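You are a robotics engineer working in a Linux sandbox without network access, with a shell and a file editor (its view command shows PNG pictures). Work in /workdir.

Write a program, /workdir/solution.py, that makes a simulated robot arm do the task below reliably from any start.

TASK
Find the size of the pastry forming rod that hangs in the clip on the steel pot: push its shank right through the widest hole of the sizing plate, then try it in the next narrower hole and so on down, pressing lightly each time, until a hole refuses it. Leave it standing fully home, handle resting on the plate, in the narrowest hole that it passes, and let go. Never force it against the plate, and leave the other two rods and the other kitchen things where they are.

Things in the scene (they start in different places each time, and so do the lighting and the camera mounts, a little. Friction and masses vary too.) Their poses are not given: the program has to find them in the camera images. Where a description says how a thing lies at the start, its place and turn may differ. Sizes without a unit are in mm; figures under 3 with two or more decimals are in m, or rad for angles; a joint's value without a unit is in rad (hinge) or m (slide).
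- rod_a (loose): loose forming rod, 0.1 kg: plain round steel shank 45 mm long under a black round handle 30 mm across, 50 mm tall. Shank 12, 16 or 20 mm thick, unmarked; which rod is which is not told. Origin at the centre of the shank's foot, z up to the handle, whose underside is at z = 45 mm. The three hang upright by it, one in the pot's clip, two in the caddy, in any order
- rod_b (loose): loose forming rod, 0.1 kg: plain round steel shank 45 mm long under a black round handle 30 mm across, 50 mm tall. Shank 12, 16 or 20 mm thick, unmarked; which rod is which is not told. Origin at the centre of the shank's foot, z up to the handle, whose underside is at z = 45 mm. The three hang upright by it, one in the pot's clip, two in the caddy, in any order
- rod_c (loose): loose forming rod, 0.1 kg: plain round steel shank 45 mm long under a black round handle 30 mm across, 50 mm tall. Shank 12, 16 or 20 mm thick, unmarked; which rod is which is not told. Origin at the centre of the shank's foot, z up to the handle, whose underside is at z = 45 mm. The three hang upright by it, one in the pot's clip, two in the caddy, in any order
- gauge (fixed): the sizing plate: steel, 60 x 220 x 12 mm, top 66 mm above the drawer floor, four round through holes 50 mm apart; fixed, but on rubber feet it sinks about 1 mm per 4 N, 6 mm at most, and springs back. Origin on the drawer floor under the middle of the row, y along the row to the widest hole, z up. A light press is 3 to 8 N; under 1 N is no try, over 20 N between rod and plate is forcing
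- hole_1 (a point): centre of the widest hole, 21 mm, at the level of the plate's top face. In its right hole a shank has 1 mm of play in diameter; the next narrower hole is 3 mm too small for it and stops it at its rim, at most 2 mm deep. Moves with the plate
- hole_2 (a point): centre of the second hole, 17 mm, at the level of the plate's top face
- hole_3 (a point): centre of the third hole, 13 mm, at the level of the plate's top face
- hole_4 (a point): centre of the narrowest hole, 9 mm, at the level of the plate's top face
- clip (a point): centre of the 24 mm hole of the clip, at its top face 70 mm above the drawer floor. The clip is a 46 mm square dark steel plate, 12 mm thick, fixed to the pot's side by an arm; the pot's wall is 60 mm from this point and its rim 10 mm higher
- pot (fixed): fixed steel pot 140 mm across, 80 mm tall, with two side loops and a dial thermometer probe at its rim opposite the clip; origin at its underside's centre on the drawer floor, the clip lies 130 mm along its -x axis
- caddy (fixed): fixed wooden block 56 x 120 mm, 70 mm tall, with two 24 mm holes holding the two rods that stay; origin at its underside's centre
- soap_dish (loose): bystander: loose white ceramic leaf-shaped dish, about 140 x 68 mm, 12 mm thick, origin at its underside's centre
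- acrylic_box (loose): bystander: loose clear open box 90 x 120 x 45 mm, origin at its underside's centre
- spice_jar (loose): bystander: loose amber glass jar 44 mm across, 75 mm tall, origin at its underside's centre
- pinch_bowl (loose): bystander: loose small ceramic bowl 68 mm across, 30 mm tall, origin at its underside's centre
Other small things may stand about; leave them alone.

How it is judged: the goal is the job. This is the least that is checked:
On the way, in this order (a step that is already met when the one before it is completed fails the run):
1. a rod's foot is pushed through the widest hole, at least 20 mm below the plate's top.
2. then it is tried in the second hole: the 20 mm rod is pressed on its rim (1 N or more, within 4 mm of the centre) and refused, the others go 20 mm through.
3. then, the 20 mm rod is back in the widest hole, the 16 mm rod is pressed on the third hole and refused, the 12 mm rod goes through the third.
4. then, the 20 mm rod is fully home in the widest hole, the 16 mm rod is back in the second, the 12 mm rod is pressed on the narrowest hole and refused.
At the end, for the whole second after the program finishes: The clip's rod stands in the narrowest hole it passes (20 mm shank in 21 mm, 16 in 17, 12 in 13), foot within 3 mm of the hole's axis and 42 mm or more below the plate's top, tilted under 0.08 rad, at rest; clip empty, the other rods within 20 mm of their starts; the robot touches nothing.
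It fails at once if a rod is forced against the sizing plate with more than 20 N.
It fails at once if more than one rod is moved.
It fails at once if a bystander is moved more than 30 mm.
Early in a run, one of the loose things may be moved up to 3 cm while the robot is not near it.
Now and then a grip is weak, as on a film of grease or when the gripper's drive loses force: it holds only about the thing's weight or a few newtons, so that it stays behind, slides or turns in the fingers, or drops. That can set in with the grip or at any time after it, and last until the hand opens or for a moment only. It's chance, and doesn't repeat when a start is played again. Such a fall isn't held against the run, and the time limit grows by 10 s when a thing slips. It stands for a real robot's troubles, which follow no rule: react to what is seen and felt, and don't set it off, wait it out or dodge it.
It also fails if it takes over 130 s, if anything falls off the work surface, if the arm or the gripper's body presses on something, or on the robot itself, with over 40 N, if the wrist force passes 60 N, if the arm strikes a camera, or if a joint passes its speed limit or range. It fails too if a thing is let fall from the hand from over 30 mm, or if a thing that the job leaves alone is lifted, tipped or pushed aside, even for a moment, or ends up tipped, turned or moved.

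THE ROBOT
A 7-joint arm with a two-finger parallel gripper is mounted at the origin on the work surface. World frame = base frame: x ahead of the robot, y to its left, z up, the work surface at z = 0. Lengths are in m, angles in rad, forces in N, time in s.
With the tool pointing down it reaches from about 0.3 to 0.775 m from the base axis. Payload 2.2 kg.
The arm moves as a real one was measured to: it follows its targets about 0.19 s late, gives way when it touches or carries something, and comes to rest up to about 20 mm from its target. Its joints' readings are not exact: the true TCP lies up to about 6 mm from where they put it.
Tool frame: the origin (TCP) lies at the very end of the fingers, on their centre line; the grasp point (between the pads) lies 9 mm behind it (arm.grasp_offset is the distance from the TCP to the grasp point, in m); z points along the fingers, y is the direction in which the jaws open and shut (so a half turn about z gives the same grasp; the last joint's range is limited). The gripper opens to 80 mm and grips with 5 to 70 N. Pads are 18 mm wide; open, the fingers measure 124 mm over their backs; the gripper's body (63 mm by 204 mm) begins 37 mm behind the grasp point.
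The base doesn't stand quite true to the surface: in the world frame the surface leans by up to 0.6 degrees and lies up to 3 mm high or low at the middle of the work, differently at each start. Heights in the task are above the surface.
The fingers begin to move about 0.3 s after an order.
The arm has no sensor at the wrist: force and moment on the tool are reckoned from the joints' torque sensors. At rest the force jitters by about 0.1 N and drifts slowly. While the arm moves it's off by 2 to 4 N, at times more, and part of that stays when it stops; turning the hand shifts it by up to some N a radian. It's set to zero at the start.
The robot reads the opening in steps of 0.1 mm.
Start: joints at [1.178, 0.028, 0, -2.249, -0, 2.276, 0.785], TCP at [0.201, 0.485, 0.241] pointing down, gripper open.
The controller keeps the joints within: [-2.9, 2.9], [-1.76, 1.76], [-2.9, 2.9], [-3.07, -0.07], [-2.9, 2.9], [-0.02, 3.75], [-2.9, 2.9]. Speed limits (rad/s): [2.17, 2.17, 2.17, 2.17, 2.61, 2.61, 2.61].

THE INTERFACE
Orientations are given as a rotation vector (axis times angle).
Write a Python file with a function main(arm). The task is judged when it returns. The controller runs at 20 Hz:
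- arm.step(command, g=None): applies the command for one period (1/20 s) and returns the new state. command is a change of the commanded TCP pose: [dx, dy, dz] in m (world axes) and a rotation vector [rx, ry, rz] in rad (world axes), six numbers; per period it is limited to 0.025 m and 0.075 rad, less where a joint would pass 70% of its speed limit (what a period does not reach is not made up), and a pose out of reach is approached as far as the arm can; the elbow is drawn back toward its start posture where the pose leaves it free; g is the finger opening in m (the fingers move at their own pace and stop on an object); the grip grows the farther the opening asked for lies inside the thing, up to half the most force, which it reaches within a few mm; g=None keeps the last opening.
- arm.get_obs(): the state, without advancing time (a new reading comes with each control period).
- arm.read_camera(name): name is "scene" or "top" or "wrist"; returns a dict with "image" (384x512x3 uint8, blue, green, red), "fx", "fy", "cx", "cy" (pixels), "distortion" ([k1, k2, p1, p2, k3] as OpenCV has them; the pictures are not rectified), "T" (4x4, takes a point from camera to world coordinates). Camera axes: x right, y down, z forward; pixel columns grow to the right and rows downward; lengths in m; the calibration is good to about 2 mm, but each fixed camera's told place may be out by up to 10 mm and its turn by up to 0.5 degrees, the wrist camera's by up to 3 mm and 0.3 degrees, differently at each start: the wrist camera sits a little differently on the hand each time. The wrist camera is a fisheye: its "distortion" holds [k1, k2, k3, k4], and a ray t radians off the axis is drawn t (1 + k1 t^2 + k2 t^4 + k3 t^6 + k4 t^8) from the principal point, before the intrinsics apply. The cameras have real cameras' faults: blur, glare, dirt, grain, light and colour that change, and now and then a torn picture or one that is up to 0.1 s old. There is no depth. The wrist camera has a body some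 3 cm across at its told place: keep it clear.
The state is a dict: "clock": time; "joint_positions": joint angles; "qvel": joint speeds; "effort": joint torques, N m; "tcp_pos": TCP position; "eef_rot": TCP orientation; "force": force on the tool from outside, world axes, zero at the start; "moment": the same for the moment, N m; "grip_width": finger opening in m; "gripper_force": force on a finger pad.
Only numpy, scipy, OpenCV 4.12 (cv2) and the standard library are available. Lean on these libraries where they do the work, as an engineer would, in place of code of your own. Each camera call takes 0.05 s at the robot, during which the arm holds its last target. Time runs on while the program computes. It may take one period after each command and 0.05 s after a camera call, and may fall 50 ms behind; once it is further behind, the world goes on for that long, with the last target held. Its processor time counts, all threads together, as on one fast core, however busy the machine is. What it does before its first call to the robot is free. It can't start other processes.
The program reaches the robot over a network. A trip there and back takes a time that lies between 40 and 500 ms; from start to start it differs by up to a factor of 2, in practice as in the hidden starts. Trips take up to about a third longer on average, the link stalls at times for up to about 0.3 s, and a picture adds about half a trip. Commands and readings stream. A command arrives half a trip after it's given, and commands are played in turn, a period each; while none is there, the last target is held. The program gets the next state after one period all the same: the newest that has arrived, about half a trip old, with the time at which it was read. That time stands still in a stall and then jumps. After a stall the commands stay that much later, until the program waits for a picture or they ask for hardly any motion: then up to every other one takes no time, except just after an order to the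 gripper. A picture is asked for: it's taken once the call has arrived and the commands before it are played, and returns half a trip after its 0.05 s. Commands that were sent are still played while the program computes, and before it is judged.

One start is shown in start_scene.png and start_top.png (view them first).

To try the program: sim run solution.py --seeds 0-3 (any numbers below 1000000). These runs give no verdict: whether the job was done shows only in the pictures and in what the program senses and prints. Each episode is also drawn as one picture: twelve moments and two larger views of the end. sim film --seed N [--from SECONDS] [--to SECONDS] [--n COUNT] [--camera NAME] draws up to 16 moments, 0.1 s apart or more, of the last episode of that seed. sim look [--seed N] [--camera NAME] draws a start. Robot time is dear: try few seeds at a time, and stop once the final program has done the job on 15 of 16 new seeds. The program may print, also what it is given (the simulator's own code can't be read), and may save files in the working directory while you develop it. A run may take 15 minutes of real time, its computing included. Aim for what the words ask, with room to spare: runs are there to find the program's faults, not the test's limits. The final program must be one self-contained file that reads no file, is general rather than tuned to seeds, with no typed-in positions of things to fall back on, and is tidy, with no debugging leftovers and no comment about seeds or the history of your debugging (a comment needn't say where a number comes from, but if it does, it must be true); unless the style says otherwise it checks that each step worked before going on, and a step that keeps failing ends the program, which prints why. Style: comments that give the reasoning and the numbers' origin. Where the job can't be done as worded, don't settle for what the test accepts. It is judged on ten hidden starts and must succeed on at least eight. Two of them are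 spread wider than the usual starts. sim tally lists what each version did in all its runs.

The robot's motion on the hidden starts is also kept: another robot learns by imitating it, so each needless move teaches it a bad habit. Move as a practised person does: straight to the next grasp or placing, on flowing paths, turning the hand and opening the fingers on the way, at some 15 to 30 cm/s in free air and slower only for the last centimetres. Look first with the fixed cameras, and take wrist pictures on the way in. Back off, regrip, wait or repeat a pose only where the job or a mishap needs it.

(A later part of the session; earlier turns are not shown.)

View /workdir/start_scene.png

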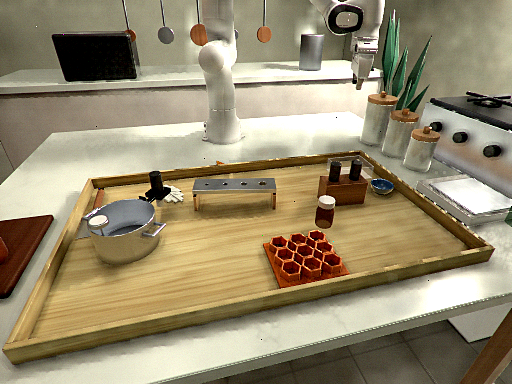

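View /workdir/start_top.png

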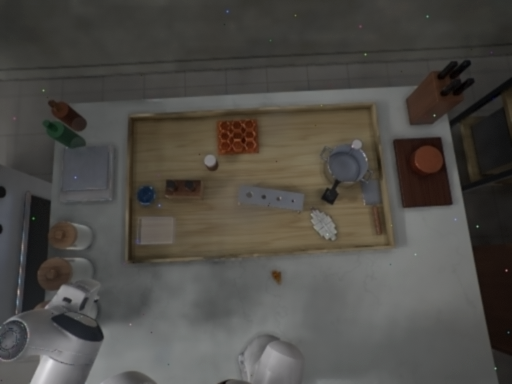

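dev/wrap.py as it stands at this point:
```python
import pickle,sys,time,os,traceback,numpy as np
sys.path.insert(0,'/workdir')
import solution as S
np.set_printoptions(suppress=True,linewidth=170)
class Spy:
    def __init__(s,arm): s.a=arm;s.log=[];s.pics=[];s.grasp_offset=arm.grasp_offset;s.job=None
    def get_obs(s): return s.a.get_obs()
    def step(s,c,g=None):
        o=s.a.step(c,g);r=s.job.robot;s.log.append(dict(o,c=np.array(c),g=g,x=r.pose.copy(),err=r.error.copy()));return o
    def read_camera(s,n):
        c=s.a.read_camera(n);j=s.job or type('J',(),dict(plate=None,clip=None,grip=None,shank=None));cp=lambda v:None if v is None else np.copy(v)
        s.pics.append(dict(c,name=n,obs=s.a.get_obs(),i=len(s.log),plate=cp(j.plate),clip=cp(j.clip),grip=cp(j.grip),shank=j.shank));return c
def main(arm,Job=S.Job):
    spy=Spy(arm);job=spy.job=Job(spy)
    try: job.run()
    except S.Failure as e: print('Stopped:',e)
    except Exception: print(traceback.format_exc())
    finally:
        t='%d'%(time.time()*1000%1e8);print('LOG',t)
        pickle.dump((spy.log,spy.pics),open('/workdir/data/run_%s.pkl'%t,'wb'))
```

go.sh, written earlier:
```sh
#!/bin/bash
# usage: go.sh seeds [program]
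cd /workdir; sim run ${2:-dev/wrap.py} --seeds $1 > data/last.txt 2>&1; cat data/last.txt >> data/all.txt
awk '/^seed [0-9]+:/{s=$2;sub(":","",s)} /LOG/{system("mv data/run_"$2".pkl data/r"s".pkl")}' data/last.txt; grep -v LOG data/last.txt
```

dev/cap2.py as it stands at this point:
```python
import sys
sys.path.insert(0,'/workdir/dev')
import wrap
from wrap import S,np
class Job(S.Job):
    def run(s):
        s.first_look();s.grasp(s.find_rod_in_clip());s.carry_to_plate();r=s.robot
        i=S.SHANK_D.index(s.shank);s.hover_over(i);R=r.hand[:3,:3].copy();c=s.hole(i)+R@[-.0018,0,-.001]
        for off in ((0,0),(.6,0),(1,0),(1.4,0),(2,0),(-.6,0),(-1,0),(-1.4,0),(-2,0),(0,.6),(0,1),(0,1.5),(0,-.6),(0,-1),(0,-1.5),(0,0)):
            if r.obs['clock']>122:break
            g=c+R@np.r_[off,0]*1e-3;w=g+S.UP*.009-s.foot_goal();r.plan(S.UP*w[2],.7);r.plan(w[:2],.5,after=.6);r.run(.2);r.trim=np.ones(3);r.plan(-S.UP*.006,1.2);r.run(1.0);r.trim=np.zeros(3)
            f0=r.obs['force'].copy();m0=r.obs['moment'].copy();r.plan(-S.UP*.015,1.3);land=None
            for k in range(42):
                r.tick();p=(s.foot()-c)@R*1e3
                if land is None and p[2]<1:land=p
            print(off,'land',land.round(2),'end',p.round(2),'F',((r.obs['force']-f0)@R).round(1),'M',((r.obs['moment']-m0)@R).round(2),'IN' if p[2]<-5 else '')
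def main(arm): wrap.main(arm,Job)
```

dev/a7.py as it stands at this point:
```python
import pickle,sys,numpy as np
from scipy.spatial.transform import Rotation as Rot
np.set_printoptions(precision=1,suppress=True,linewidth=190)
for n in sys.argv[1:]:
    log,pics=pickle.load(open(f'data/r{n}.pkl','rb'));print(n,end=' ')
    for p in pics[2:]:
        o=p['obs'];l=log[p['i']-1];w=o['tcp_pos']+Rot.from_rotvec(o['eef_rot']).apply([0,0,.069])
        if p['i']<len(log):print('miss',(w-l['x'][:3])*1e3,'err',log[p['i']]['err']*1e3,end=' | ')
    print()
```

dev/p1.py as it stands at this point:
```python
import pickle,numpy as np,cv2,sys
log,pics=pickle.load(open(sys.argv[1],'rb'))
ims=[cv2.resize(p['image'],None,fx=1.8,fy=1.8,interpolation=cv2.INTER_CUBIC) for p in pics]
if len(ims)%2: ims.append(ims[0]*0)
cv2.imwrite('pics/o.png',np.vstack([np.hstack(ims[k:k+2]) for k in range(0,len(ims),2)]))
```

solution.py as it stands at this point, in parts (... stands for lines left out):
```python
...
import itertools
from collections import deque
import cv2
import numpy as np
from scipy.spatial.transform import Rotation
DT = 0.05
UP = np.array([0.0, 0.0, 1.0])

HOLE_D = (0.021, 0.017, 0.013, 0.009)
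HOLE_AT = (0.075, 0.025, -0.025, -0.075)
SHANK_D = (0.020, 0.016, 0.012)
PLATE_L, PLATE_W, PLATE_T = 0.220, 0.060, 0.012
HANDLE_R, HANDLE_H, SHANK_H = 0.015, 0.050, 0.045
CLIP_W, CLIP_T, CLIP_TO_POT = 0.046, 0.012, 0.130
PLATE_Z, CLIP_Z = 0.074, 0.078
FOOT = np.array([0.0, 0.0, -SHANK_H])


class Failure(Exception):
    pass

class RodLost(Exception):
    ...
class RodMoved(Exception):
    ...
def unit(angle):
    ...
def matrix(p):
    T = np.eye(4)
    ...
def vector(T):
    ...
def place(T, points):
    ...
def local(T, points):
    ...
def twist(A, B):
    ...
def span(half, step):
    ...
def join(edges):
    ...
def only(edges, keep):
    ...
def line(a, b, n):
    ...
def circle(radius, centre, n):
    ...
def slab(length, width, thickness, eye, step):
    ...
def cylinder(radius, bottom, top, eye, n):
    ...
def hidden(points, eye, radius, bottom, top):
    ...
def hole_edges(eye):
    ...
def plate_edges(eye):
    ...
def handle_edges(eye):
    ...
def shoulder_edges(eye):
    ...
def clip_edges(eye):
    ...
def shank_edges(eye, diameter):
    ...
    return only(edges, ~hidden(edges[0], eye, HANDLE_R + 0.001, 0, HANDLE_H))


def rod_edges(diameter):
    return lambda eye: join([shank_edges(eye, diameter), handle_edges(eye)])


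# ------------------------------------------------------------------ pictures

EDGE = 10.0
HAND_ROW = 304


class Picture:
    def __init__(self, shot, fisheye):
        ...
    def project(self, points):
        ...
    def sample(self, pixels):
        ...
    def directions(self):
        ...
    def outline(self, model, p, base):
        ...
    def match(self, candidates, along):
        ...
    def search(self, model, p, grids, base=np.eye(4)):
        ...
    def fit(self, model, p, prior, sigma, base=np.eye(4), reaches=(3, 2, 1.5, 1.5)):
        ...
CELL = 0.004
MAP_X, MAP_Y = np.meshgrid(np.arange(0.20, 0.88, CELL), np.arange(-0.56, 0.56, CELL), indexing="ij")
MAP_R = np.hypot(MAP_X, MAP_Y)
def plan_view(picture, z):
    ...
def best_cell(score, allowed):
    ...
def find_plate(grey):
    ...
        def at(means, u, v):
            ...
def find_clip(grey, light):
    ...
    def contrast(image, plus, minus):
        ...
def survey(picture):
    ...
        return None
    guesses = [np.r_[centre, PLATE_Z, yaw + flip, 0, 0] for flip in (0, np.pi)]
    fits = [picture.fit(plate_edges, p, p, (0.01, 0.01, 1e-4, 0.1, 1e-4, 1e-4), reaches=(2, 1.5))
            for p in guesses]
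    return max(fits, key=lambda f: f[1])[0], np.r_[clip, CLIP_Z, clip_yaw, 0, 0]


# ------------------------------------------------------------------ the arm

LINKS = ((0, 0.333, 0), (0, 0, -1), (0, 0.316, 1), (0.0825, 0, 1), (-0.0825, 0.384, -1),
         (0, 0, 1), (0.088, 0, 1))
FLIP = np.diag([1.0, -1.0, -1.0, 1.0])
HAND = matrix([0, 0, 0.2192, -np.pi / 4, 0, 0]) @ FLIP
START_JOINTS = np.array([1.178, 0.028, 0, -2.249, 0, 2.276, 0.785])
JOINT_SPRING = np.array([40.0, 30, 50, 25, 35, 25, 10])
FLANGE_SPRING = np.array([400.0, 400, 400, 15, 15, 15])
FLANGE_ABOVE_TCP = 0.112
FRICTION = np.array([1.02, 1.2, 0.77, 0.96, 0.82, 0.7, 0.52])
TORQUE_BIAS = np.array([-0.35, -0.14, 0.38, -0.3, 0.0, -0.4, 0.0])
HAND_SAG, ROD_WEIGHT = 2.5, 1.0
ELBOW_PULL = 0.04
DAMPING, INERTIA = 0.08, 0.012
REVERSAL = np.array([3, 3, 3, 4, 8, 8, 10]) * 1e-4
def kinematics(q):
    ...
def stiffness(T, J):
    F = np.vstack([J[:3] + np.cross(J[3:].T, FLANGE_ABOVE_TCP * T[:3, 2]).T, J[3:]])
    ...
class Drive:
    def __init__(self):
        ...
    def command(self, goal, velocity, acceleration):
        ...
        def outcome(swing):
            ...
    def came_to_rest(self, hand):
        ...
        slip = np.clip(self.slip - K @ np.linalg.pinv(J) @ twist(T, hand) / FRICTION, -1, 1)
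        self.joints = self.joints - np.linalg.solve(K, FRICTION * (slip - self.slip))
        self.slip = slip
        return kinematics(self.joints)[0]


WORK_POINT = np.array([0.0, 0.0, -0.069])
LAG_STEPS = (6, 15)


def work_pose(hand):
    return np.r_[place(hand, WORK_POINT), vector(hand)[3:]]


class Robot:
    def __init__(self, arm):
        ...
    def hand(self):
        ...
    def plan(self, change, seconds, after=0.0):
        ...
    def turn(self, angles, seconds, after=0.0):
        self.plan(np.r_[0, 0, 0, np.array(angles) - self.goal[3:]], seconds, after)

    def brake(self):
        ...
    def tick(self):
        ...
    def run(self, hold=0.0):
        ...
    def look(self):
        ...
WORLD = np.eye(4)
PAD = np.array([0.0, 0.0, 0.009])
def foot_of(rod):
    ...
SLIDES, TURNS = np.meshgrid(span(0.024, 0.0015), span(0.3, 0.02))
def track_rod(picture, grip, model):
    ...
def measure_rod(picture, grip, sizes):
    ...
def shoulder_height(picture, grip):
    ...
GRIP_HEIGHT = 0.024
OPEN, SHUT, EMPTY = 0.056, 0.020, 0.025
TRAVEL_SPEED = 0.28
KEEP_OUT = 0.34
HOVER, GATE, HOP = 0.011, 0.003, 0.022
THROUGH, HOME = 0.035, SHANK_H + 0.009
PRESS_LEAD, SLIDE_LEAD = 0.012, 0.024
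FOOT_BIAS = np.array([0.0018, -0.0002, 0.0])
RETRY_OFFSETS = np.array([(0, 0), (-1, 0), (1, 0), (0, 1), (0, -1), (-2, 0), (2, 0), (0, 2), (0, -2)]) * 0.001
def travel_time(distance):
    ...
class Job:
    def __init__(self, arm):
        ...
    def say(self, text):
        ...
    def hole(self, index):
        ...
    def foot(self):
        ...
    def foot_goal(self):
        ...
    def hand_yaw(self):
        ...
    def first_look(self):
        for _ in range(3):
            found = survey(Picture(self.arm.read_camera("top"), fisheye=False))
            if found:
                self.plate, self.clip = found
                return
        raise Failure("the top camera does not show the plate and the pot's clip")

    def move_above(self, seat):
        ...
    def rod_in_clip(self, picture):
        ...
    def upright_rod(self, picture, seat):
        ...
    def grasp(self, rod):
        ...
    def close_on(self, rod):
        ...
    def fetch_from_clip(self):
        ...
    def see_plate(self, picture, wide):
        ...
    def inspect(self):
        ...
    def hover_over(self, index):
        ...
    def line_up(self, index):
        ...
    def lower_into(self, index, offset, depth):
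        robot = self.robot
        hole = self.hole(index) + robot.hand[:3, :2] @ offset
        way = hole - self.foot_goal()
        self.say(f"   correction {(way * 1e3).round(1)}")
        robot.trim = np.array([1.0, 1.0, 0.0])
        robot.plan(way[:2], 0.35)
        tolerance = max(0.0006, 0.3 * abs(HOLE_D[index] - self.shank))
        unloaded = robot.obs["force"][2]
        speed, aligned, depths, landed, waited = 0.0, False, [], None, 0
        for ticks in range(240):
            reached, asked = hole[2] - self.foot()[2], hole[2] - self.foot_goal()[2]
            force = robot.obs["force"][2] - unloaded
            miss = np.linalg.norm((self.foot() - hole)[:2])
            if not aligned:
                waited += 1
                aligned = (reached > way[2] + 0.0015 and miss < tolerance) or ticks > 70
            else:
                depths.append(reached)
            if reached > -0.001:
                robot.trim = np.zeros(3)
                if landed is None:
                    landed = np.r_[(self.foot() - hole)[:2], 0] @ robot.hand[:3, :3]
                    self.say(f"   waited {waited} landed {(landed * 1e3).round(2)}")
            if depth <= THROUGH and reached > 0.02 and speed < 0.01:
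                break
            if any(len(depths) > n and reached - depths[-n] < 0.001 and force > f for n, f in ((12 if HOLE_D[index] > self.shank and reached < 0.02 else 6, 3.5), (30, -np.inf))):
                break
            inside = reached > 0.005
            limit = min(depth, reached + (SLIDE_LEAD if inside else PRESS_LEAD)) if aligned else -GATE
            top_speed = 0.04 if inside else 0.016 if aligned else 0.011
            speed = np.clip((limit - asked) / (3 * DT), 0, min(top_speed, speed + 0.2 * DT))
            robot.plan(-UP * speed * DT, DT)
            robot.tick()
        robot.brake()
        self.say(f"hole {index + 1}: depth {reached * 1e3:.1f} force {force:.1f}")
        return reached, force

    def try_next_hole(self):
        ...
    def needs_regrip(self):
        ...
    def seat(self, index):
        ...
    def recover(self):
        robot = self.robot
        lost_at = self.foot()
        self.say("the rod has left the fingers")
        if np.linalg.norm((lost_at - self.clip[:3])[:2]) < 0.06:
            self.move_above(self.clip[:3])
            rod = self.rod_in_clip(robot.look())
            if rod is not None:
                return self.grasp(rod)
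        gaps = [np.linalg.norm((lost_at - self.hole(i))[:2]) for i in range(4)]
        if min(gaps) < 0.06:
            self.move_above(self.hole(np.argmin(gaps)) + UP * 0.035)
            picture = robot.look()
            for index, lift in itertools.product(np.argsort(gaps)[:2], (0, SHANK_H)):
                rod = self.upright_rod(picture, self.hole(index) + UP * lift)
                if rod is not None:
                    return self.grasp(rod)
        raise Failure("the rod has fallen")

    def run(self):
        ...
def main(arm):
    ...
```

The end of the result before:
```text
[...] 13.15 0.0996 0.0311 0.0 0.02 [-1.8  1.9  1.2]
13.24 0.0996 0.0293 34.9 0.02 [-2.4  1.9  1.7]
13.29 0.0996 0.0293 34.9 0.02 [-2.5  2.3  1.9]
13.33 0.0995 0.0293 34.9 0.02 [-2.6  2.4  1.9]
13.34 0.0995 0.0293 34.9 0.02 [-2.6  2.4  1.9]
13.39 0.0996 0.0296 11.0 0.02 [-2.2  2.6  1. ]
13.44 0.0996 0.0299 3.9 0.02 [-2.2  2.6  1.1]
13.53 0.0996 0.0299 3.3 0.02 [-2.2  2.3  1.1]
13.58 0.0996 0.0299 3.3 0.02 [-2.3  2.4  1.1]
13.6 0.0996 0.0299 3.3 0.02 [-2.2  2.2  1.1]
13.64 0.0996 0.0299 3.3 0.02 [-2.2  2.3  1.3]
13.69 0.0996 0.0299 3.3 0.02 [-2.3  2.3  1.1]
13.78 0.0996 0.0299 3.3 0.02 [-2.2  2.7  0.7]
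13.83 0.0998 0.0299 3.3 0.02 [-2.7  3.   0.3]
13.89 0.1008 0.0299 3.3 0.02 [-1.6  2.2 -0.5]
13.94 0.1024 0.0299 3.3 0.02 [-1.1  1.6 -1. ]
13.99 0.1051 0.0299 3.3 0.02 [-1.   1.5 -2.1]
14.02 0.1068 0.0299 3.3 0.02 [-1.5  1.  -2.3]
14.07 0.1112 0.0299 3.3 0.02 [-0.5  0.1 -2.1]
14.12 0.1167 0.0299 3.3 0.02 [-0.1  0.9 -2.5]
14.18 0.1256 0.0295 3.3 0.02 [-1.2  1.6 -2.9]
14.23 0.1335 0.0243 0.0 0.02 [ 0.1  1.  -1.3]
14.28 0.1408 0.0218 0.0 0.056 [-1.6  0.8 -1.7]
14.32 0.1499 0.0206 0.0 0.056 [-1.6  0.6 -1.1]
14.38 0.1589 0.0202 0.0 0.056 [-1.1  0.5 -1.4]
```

```bash
cd /workdir; python3 - <<'E'
s=open('solution.py').read()
def rep(a,b):
    global s
    assert s.count(a)==1,a
    s=s.replace(a,b)
rep("inside = reached > 0.005\n","inside = reached > 0.005 + max(force, 0) / 2000\n")
rep("            found = survey(Picture(self.arm.read_camera(\"top\"), fisheye=False))\n","            self.first_view = Picture(self.arm.read_camera(\"top\"), fisheye=False)\n            found = survey(self.first_view)\n")
rep("# ------------------------------------------------------------------ the arm",'''def find_fallen(before, now):
    then, light = (plan_view(p, FLOOR_Z + HANDLE_R).mean(axis=2) for p in (before, now))

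    def dark_spot(image):
        return cv2.blur(image, (21, 21)) - cv2.blur(image, (7, 7))

    score = np.minimum(dark_spot(light), dark_spot(light - then))
    spot, darkness = best_cell(score, (MAP_R > 0.3) & (MAP_R < 0.775))
    return np.r_[spot, FLOOR_Z + HANDLE_R] if darkness > 0.15 else None


# ------------------------------------------------------------------ the arm''')
rep("PLATE_Z, CLIP_Z = 0.074, 0.078","FLOOR_Z = 0.009\nPLATE_H = 0.066\nPLATE_Z, CLIP_Z = FLOOR_Z + PLATE_H, FLOOR_Z + 0.070")
rep("# ------------------------------------------------------------------ pictures",'''def lying_edges(diameter):
    def edges(eye):
        top = cylinder(HANDLE_R, HANDLE_H, HANDLE_H / 2, eye, 7)
        return join([top, cylinder(HANDLE_R, 0, HANDLE_H / 2, eye, 7),
                     cylinder(diameter / 2, -SHANK_H, -0.005, eye, 14)])
    return edges


# ------------------------------------------------------------------ pictures''')
rep('''        raise Failure("the rod has fallen")
''','''        self.pick_up(self.locate_fallen())

    def locate_fallen(self):
        robot = self.robot
        self.move_above(kinematics(START_JOINTS)[0][:3, 3] - UP * (HANDLE_H + 0.035))
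        robot.run(hold=0.2)
        spot = find_fallen(self.first_view, Picture(self.arm.read_camera("top"), fisheye=False))
        self.say(f"spot {spot}")
        if spot is None:
            raise Failure("the rod has fallen out of sight or out of reach")
        spot[2] = self.plate[2] - PLATE_H + HANDLE_R
        side = unit(self.hand_yaw())
        beside = 0.05 if (spot - self.plate[:3]) @ side < 0 else 0.0
        self.move_above(spot + UP * 0.055 - beside * side)
        picture = robot.look()
        found = []
        for size, yaw in itertools.product([self.shank] if self.shank else SHANK_D, np.arange(24) * np.pi / 12):
            p = np.r_[spot - HANDLE_H / 2 * unit(yaw), yaw, 0, np.pi / 2]
            grids = [span(0.03, 0.002), span(0.03, 0.002), [0], span(0.09, 0.09)]
            found.append((*picture.search(lying_edges(size), p, grids), size))
        p, score, size = max(found, key=lambda f: f[1])
        rod, quality = picture.fit(lying_edges(size), p, p, (0.01, 0.01, 0.002, 0.2, 1e-4, 0.05))
        self.say(f"lying {rod.round(3)} {size} {score:.2f} {quality:.2f}")
        if quality < 0.3:
            raise Failure("the wrist camera does not show the fallen rod")
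        return rod

    def pick_up(self, rod):
        pass
''')
open('solution.py','w').write(s)
E
cat > dev/piv.py <<'E'
import sys
sys.path.insert(0,'/workdir/dev')
import wrap,inj
from wrap import S,np
class Job(inj.Job):
    def pick_up(s,rod):
        r=s.robot;pt=S.place(S.matrix(rod),S.UP*0.040);out=np.arctan2(pt[1],pt[0]);yaw=out+(rod[3]-out+np.pi/2)%np.pi-np.pi/2
        r.turn((yaw,0,0),1.5);w=pt-S.PAD+S.WORK_POINT-r.goal[:3];r.plan(w[:2],1.2);r.plan(S.UP*w[2],2,after=1.2);r.run(.3);r.look()
        for g in (.032,.031,.030,.0297,.0294,.029,.028,.0294):
            r.opening=g;r.run(.9);print(g,r.obs['grip_width'],r.obs['gripper_force'],r.obs['force'].round(1))
        r.plan(S.UP*.1,2);r.run(.5);r.look()
        for g in (.0296,.0298,.0299,.030):
            r.opening=g;r.run(1.2);print(g,r.obs['grip_width'],r.obs['gripper_force']);r.look()
        raise S.Failure('end')
def main(arm): wrap.main(arm,Job)
E
echo '[["inspect",1,22,12,0.04]]' > dev/inj.json;  dev/go.sh 20-21 dev/piv.py | grep -v -e ' plate ' -e printed -e correction
cat > dev/w.py <<'E'
import pickle,sys,numpy as np,cv2
ims=[]
for a in sys.argv[1:]:
    n,k=a.split(':');log,pics=pickle.load(open(f'data/r{n}.pkl','rb'));ims+=[p['image'] for p in pics[int(k):]]
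while len(ims)%4:ims.append(ims[0]*0)
cv2.imwrite('pics/o.png',np.vstack([np.hstack(ims[k:k+4]) for k in range(0,len(ims),4)]))
E
python3 dev/w.py 20:-8 21:-8
```

View /workdir/pics/o.png

```text
seed 20: ran (42.12 s, 0.42 s of it while the program computed)
  peaks (forces smoothed over 0.04 s; joint_speed as a share of its limit): {'wrist_N': 3.22, 'joint_speed': 0.57}
      5.7 s  clip [ 0.5703 -0.3731  0.0811  0.4163 -0.0027  0.001 ] 0.75 rod [-0.0001  0.0001 -0.    ] 0.73
      7.6 s  grip [ 0.001  -0.0007 -0.0245  0.     -0.0028  0.0014] 0.029412
    INJECT inspect 1 22 12
     10.2 s  the rod has left the fingers
     13.2 s  spot [ 0.632 -0.2    0.024]
     18.1 s  lying [ 0.627 -0.228  0.025  1.328 -0.     1.624] 0.016 0.58 0.70
    0.032 0.03363 32.21980199217796 [ 3.2 -7.3  1.1]
    0.031 0.03363 32.2404608130455 [ 3.6 -6.8  0.2]
    0.03 0.03363 32.24134996533394 [ 3.5 -6.7  0.1]
    0.0297 0.03363 32.243662029504776 [ 3.5 -6.8  0.1]
    0.0294 0.03363 32.2456119954586 [ 3.5 -6.7  0.1]
    0.029 0.03363 32.24720701575279 [ 3.5 -6.8  0.1]
    0.028 0.03363 32.249412685632706 [ 3.5 -6.4  0.3]
    0.0294 0.03363 32.24982753396034 [ 3.5 -6.4  0.4]
    0.0296 0.03363 32.23453089594841
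    0.0298 0.03363 32.234286814928055
    0.0299 0.03363 32.23494842648506
    0.03 0.03363 32.23391130566597
    Stopped: end
seed 21: ran (46.13 s, 0.45 s of it while the program computed)
  peaks (forces smoothed over 0.04 s; joint_speed as a share of its limit): {'wrist_N': 1.95, 'joint_speed': 0.57}
      5.5 s  clip [ 0.5374 -0.1528  0.079  -0.4211 -0.0024 -0.0007] 0.71 rod [ 0.      0.0002 -0.    ] 0.72
      7.5 s  grip [ 0.0018 -0.0003 -0.0237  0.     -0.0038  0.0004] 0.029298
    INJECT inspect 1 22 12
     10.3 s  the rod has left the fingers
     12.8 s  at [0.542 0.15  0.075]? [ 2.2  7.1 -0.1] 0.12
     12.8 s  at [0.542 0.15  0.12 ]? [ 3.9  2.8 -0.1] 0.12
     12.8 s  at [0.559 0.197 0.075]? [4.3 6.4 0. ] 0.18
     12.8 s  at [0.559 0.197 0.12 ]? [ 5.6  5.  -0. ] 0.15
     15.8 s  spot [0.536 0.04  0.024]
     20.4 s  lying [ 0.531 -0.005  0.024  1.415 -0.     1.564] 0.02 0.58 0.45
    0.032 0.055974 0.0 [-0.1  0.2  1. ]
    0.031 0.03135 14.431591741740704 [-0.1 -0.1  0.8]
    0.03 0.030894 32.466836124658585 [-0.4 -0.1  0.7]
    0.0297 0.030894 32.470542043447495 [-0.2 -0.3  0.5]
    0.0294 0.030894 32.470321878790855 [ 0.1 -0.4  0.5]
    0.029 0.030894 32.4711649864912 [ 0.1 -0.2  0.3]
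    0.028 0.030894 32.469748109579086 [ 0.2 -0.5  0.4]
    0.0294 0.030894 32.47051142156124 [ 0.1 -0.4  0.6]
    0.0296 0.030894 32.457329258322716
    0.0298 0.030894 32.45781183242798
    0.0299 0.030894 32.4567773938179
    0.03 0.030894 32.456181943416595
    Stopped: end
seed 20 drawn, picture: /workdir/pics/film_63_20.png
seed 21 drawn, picture: /workdir/pics/film_63_21.png
2 run
```

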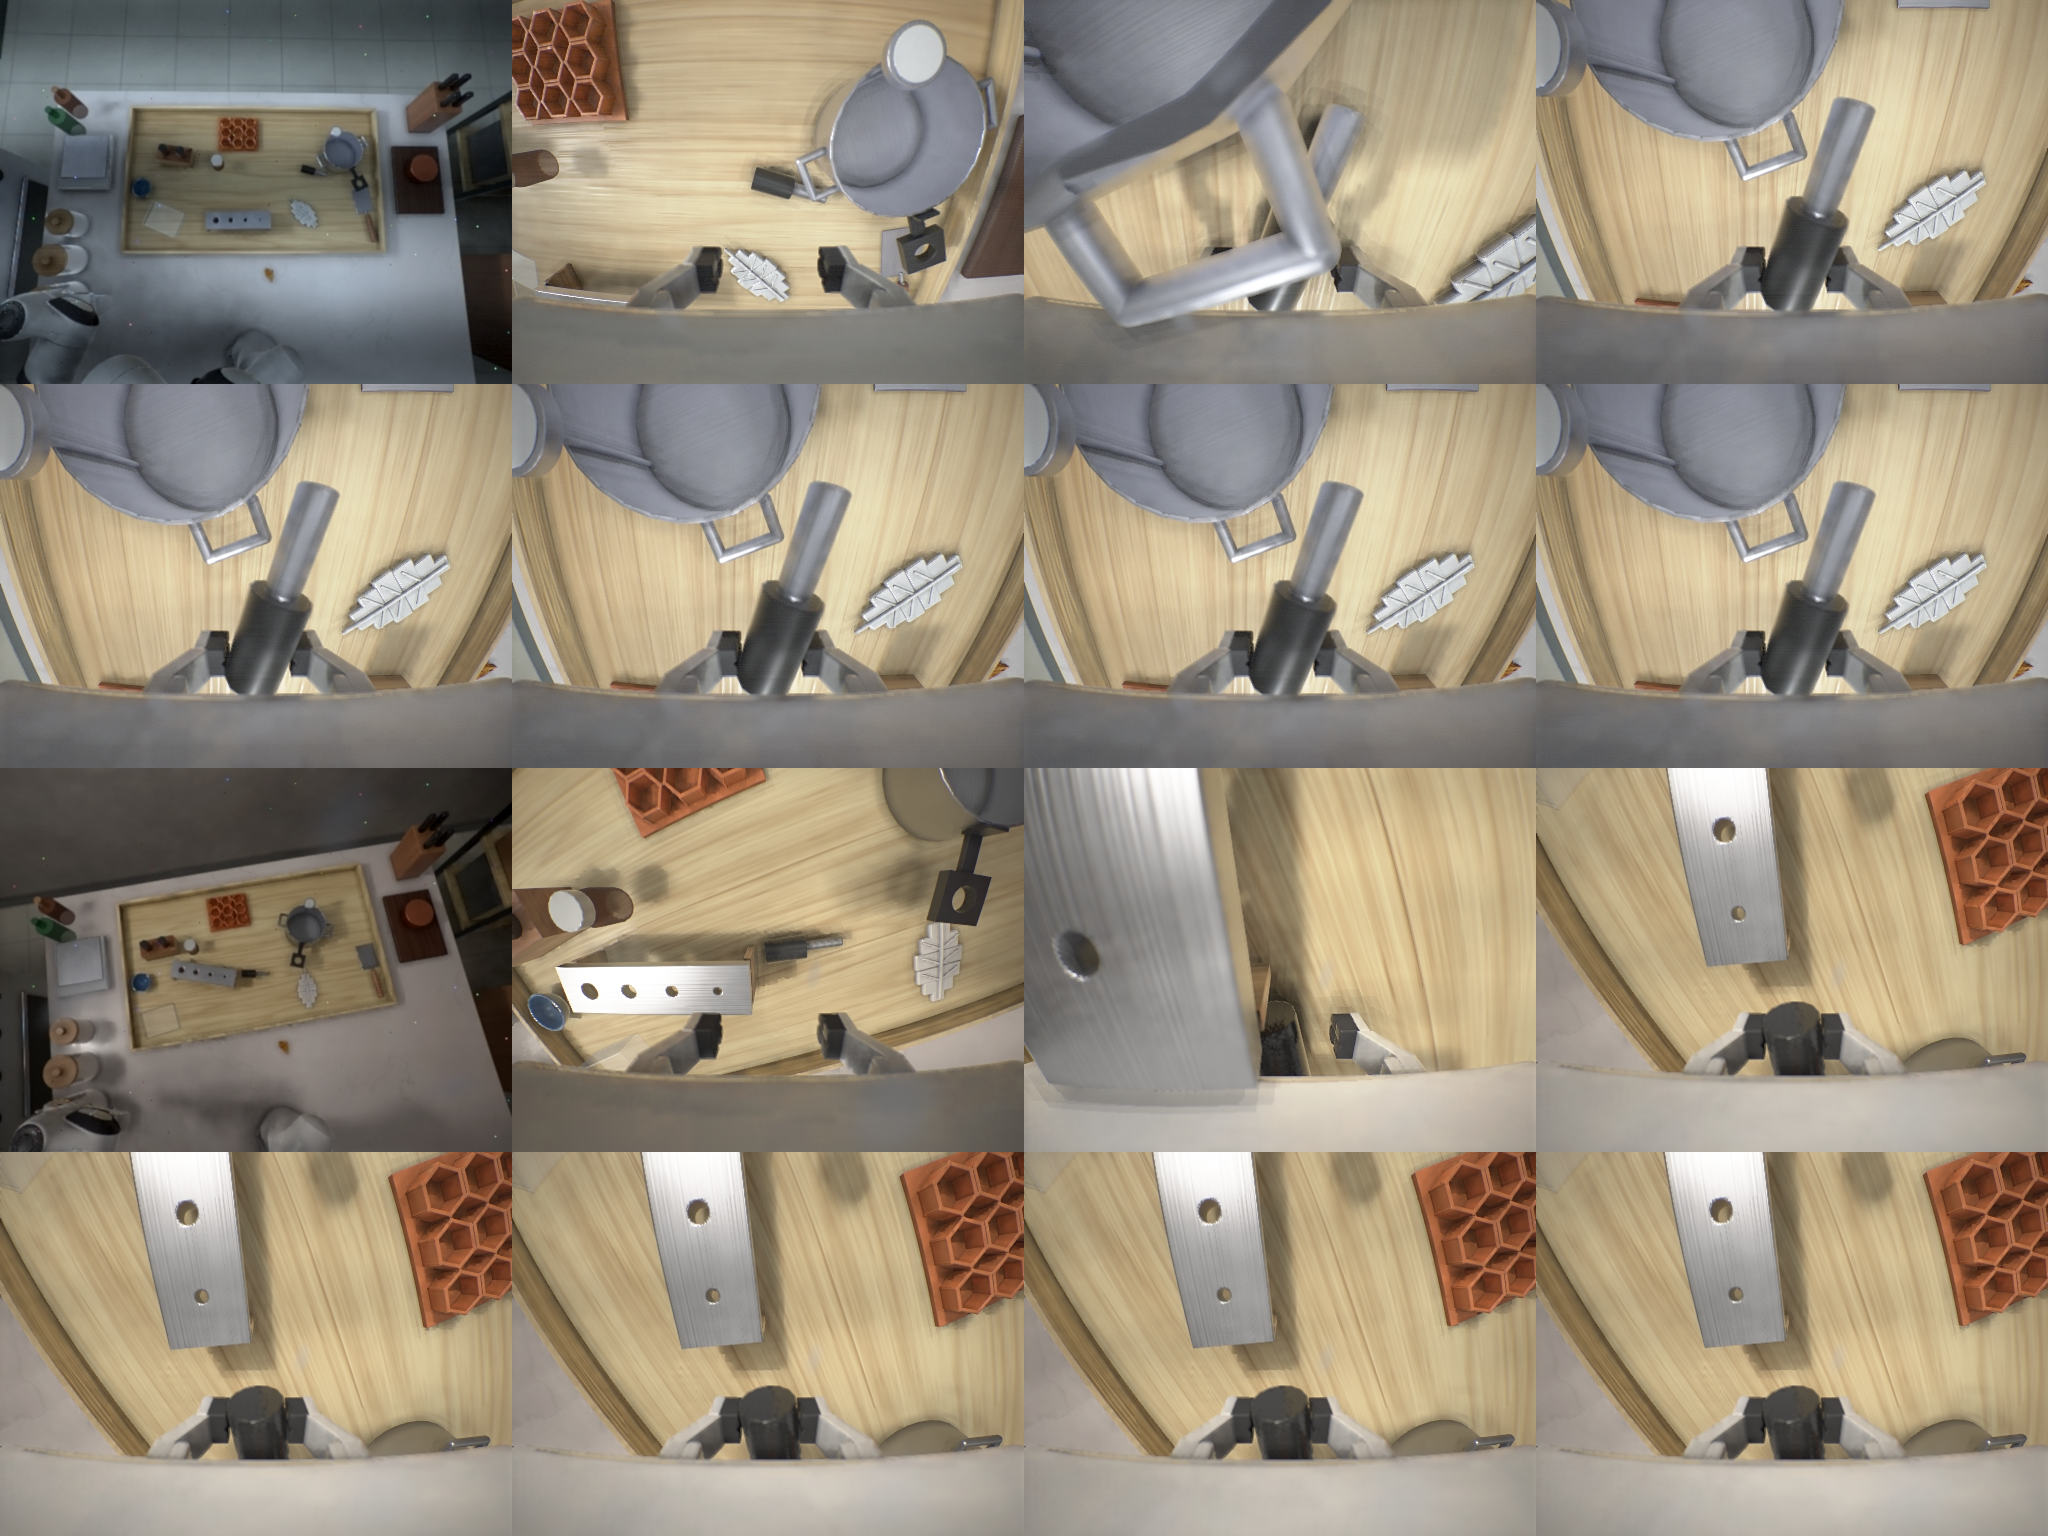

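```bash
cd /workdir; python3 - <<'E'
s=open('solution.py').read()
a='''        self.plan(np.r_[0, 0, 0, np.array(angles) - self.goal[3:]], seconds, after)'''
assert a in s
s=s.replace(a,'''        change = np.array(angles) - self.goal[3:]
        needed = np.linalg.norm(change) / TURN_SPEED
        self.plan(np.r_[0, 0, 0, change], max(seconds, needed + min(needed, 0.6)), after)''').replace("LAG_STEPS = (6, 15)","LAG_STEPS = (6, 15)\nTURN_SPEED = 0.9")
open('solution.py','w').write(s)
p=open('dev/piv.py').read()
a=p.index("        for g in (.032");b=p.index("        raise S.F")
p=p[:a]+'''        r.opening=.02;r.run(1.2);w=r.obs['grip_width'];print(w,r.obs['gripper_force'])
        r.plan(S.UP*.09,1.5);r.run(.3);r.look()
        for d in (-.6,-.3,-.1,.1,.2,.3,.4,.5,.6):
            r.opening=w+d*1e-3;r.run(.6);r.look();print(d,r.obs['grip_width'],r.obs['gripper_force'],r.obs['moment'].round(3))
'''+p[b:]
p=p.replace("r.turn((yaw,0,0),1.5);","yaw=rod[3]-np.pi*np.sign(rod[3]);r.turn((yaw,0,0),1.5);r.run();")
open('dev/piv.py','w').write(p)
E
dev/go.sh 20 dev/piv.py | grep -v -e ' plate ' -e printed -e correction;  python3 dev/w.py 20:-12
```

View /workdir/pics/o.png

```text
seed 20: ran (42.83 s, 0.49 s of it while the program computed)
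  peaks (forces smoothed over 0.04 s; joint_speed as a share of its limit): {'wrist_N': 3.36, 'joint_speed': 0.4}
      5.7 s  clip [ 0.5702 -0.3731  0.0809  0.4146 -0.0026  0.001 ] 0.74 rod [-0.0001  0.0001 -0.0001] 0.75
      7.6 s  grip [ 0.0011 -0.0008 -0.0242  0.     -0.0027  0.0013] 0.029412
    INJECT inspect 1 22 12
     10.3 s  the rod has left the fingers
     13.2 s  spot [ 0.632 -0.204  0.024]
     18.2 s  lying [ 0.627 -0.226  0.023  1.304  0.     1.586] 0.02 0.55 0.54
    0.029526 34.4025968760252
    -0.6 0.029526 22.66245871782303 [-0.37  -0.244  0.434]
    -0.3 0.029640000000000003 16.128162145614624 [-0.404 -0.226  0.5  ]
    -0.1 0.029640000000000003 11.259085983037949 [-0.423 -0.274  0.467]
    0.1 0.029754000000000003 6.674512177705765 [-0.448 -0.284  0.486]
    0.2 0.029868000000000002 4.538566544651985 [-0.462 -0.319  0.488]
    0.3 0.029868000000000002 2.7596698701381683 [-0.445 -0.318  0.471]
    0.4 0.029982 0.5919252522289753 [-0.371 -0.268  0.385]
    0.5 0.029982 0.03799460479058325 [-0.396 -0.172  0.503]
    0.6 0.030096 0.025136611657217145 [-0.374 -0.189  0.476]
    Stopped: end
seed 20 drawn, picture: /workdir/pics/film_64_20.png
1 run
```

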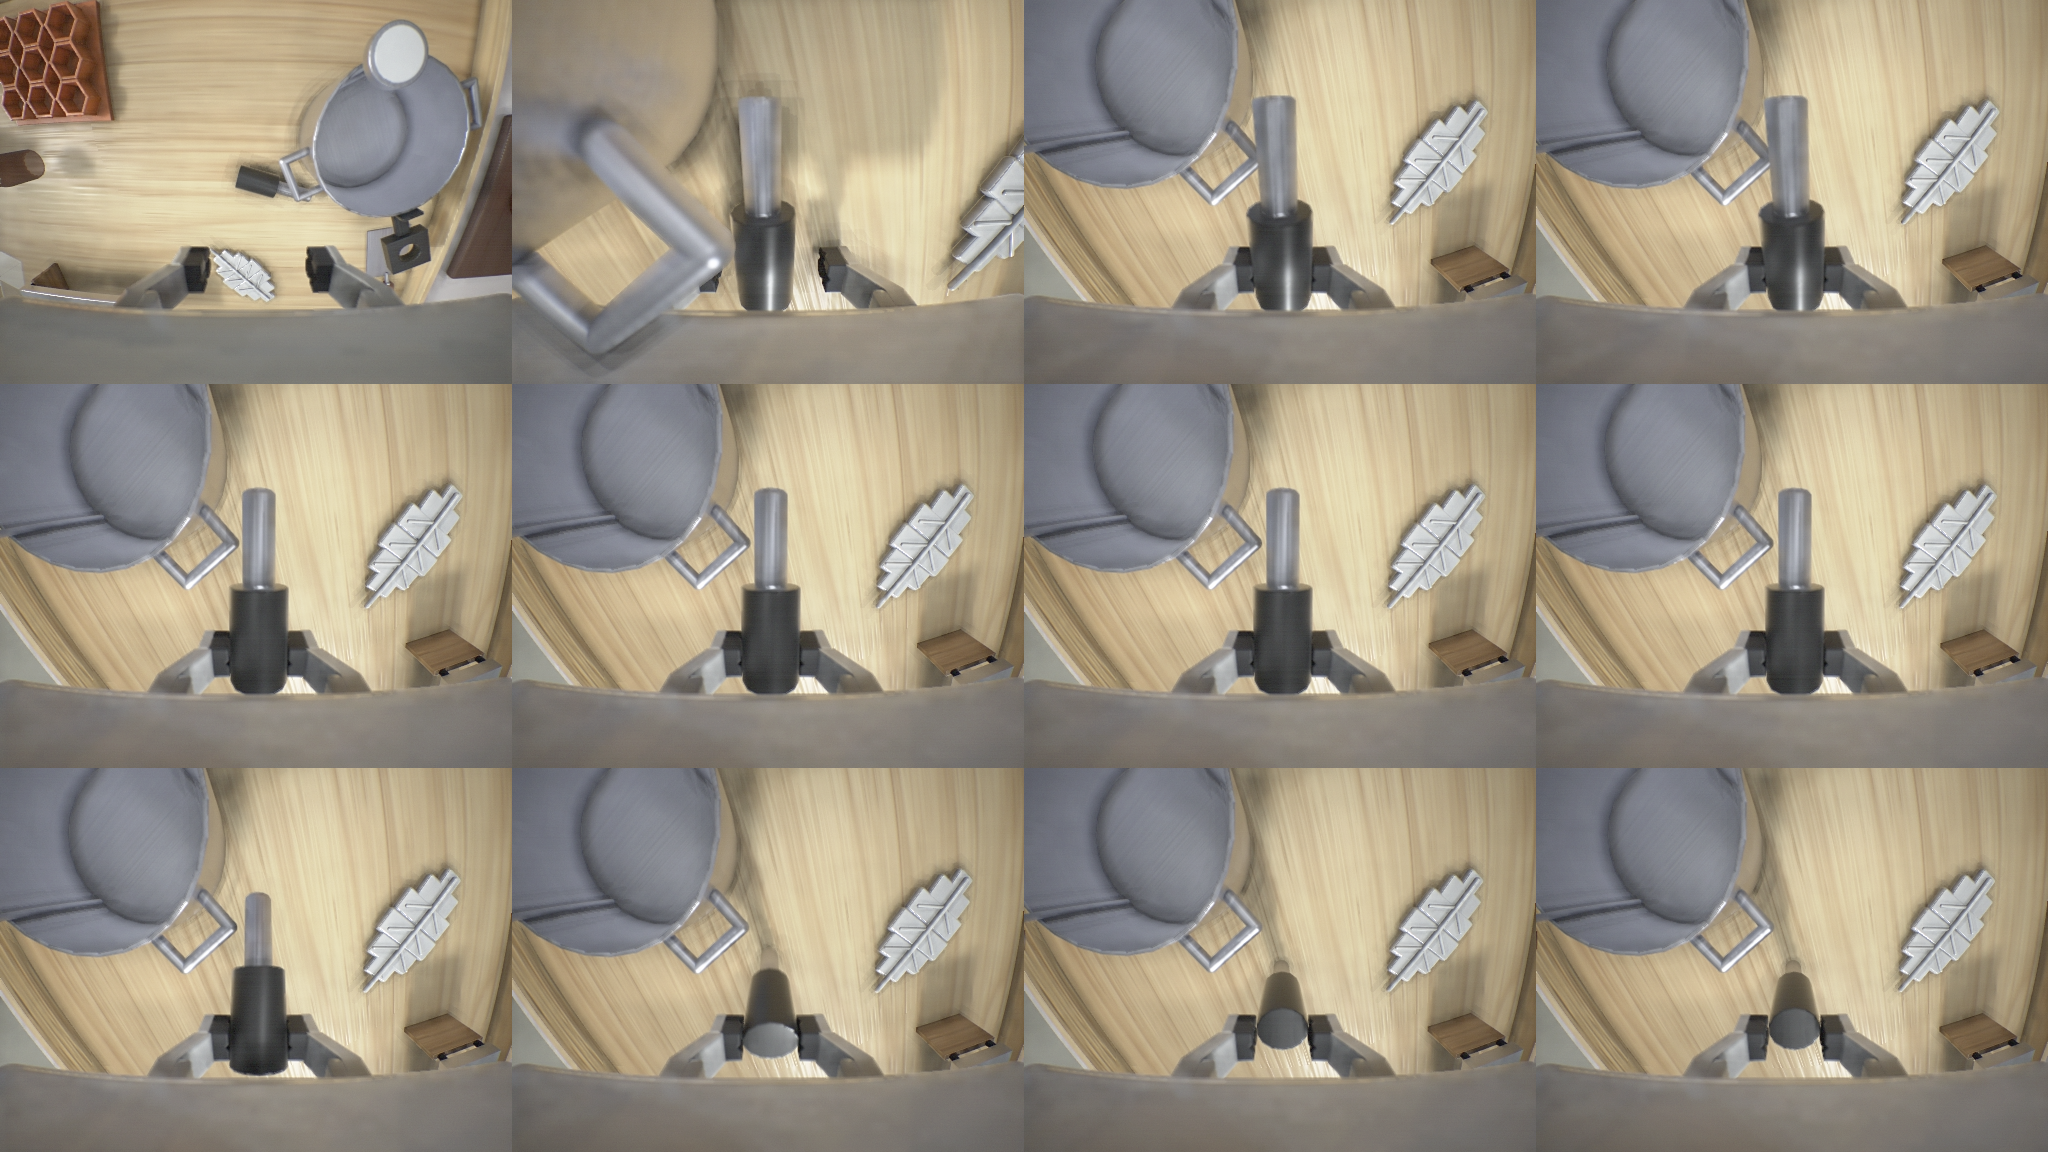

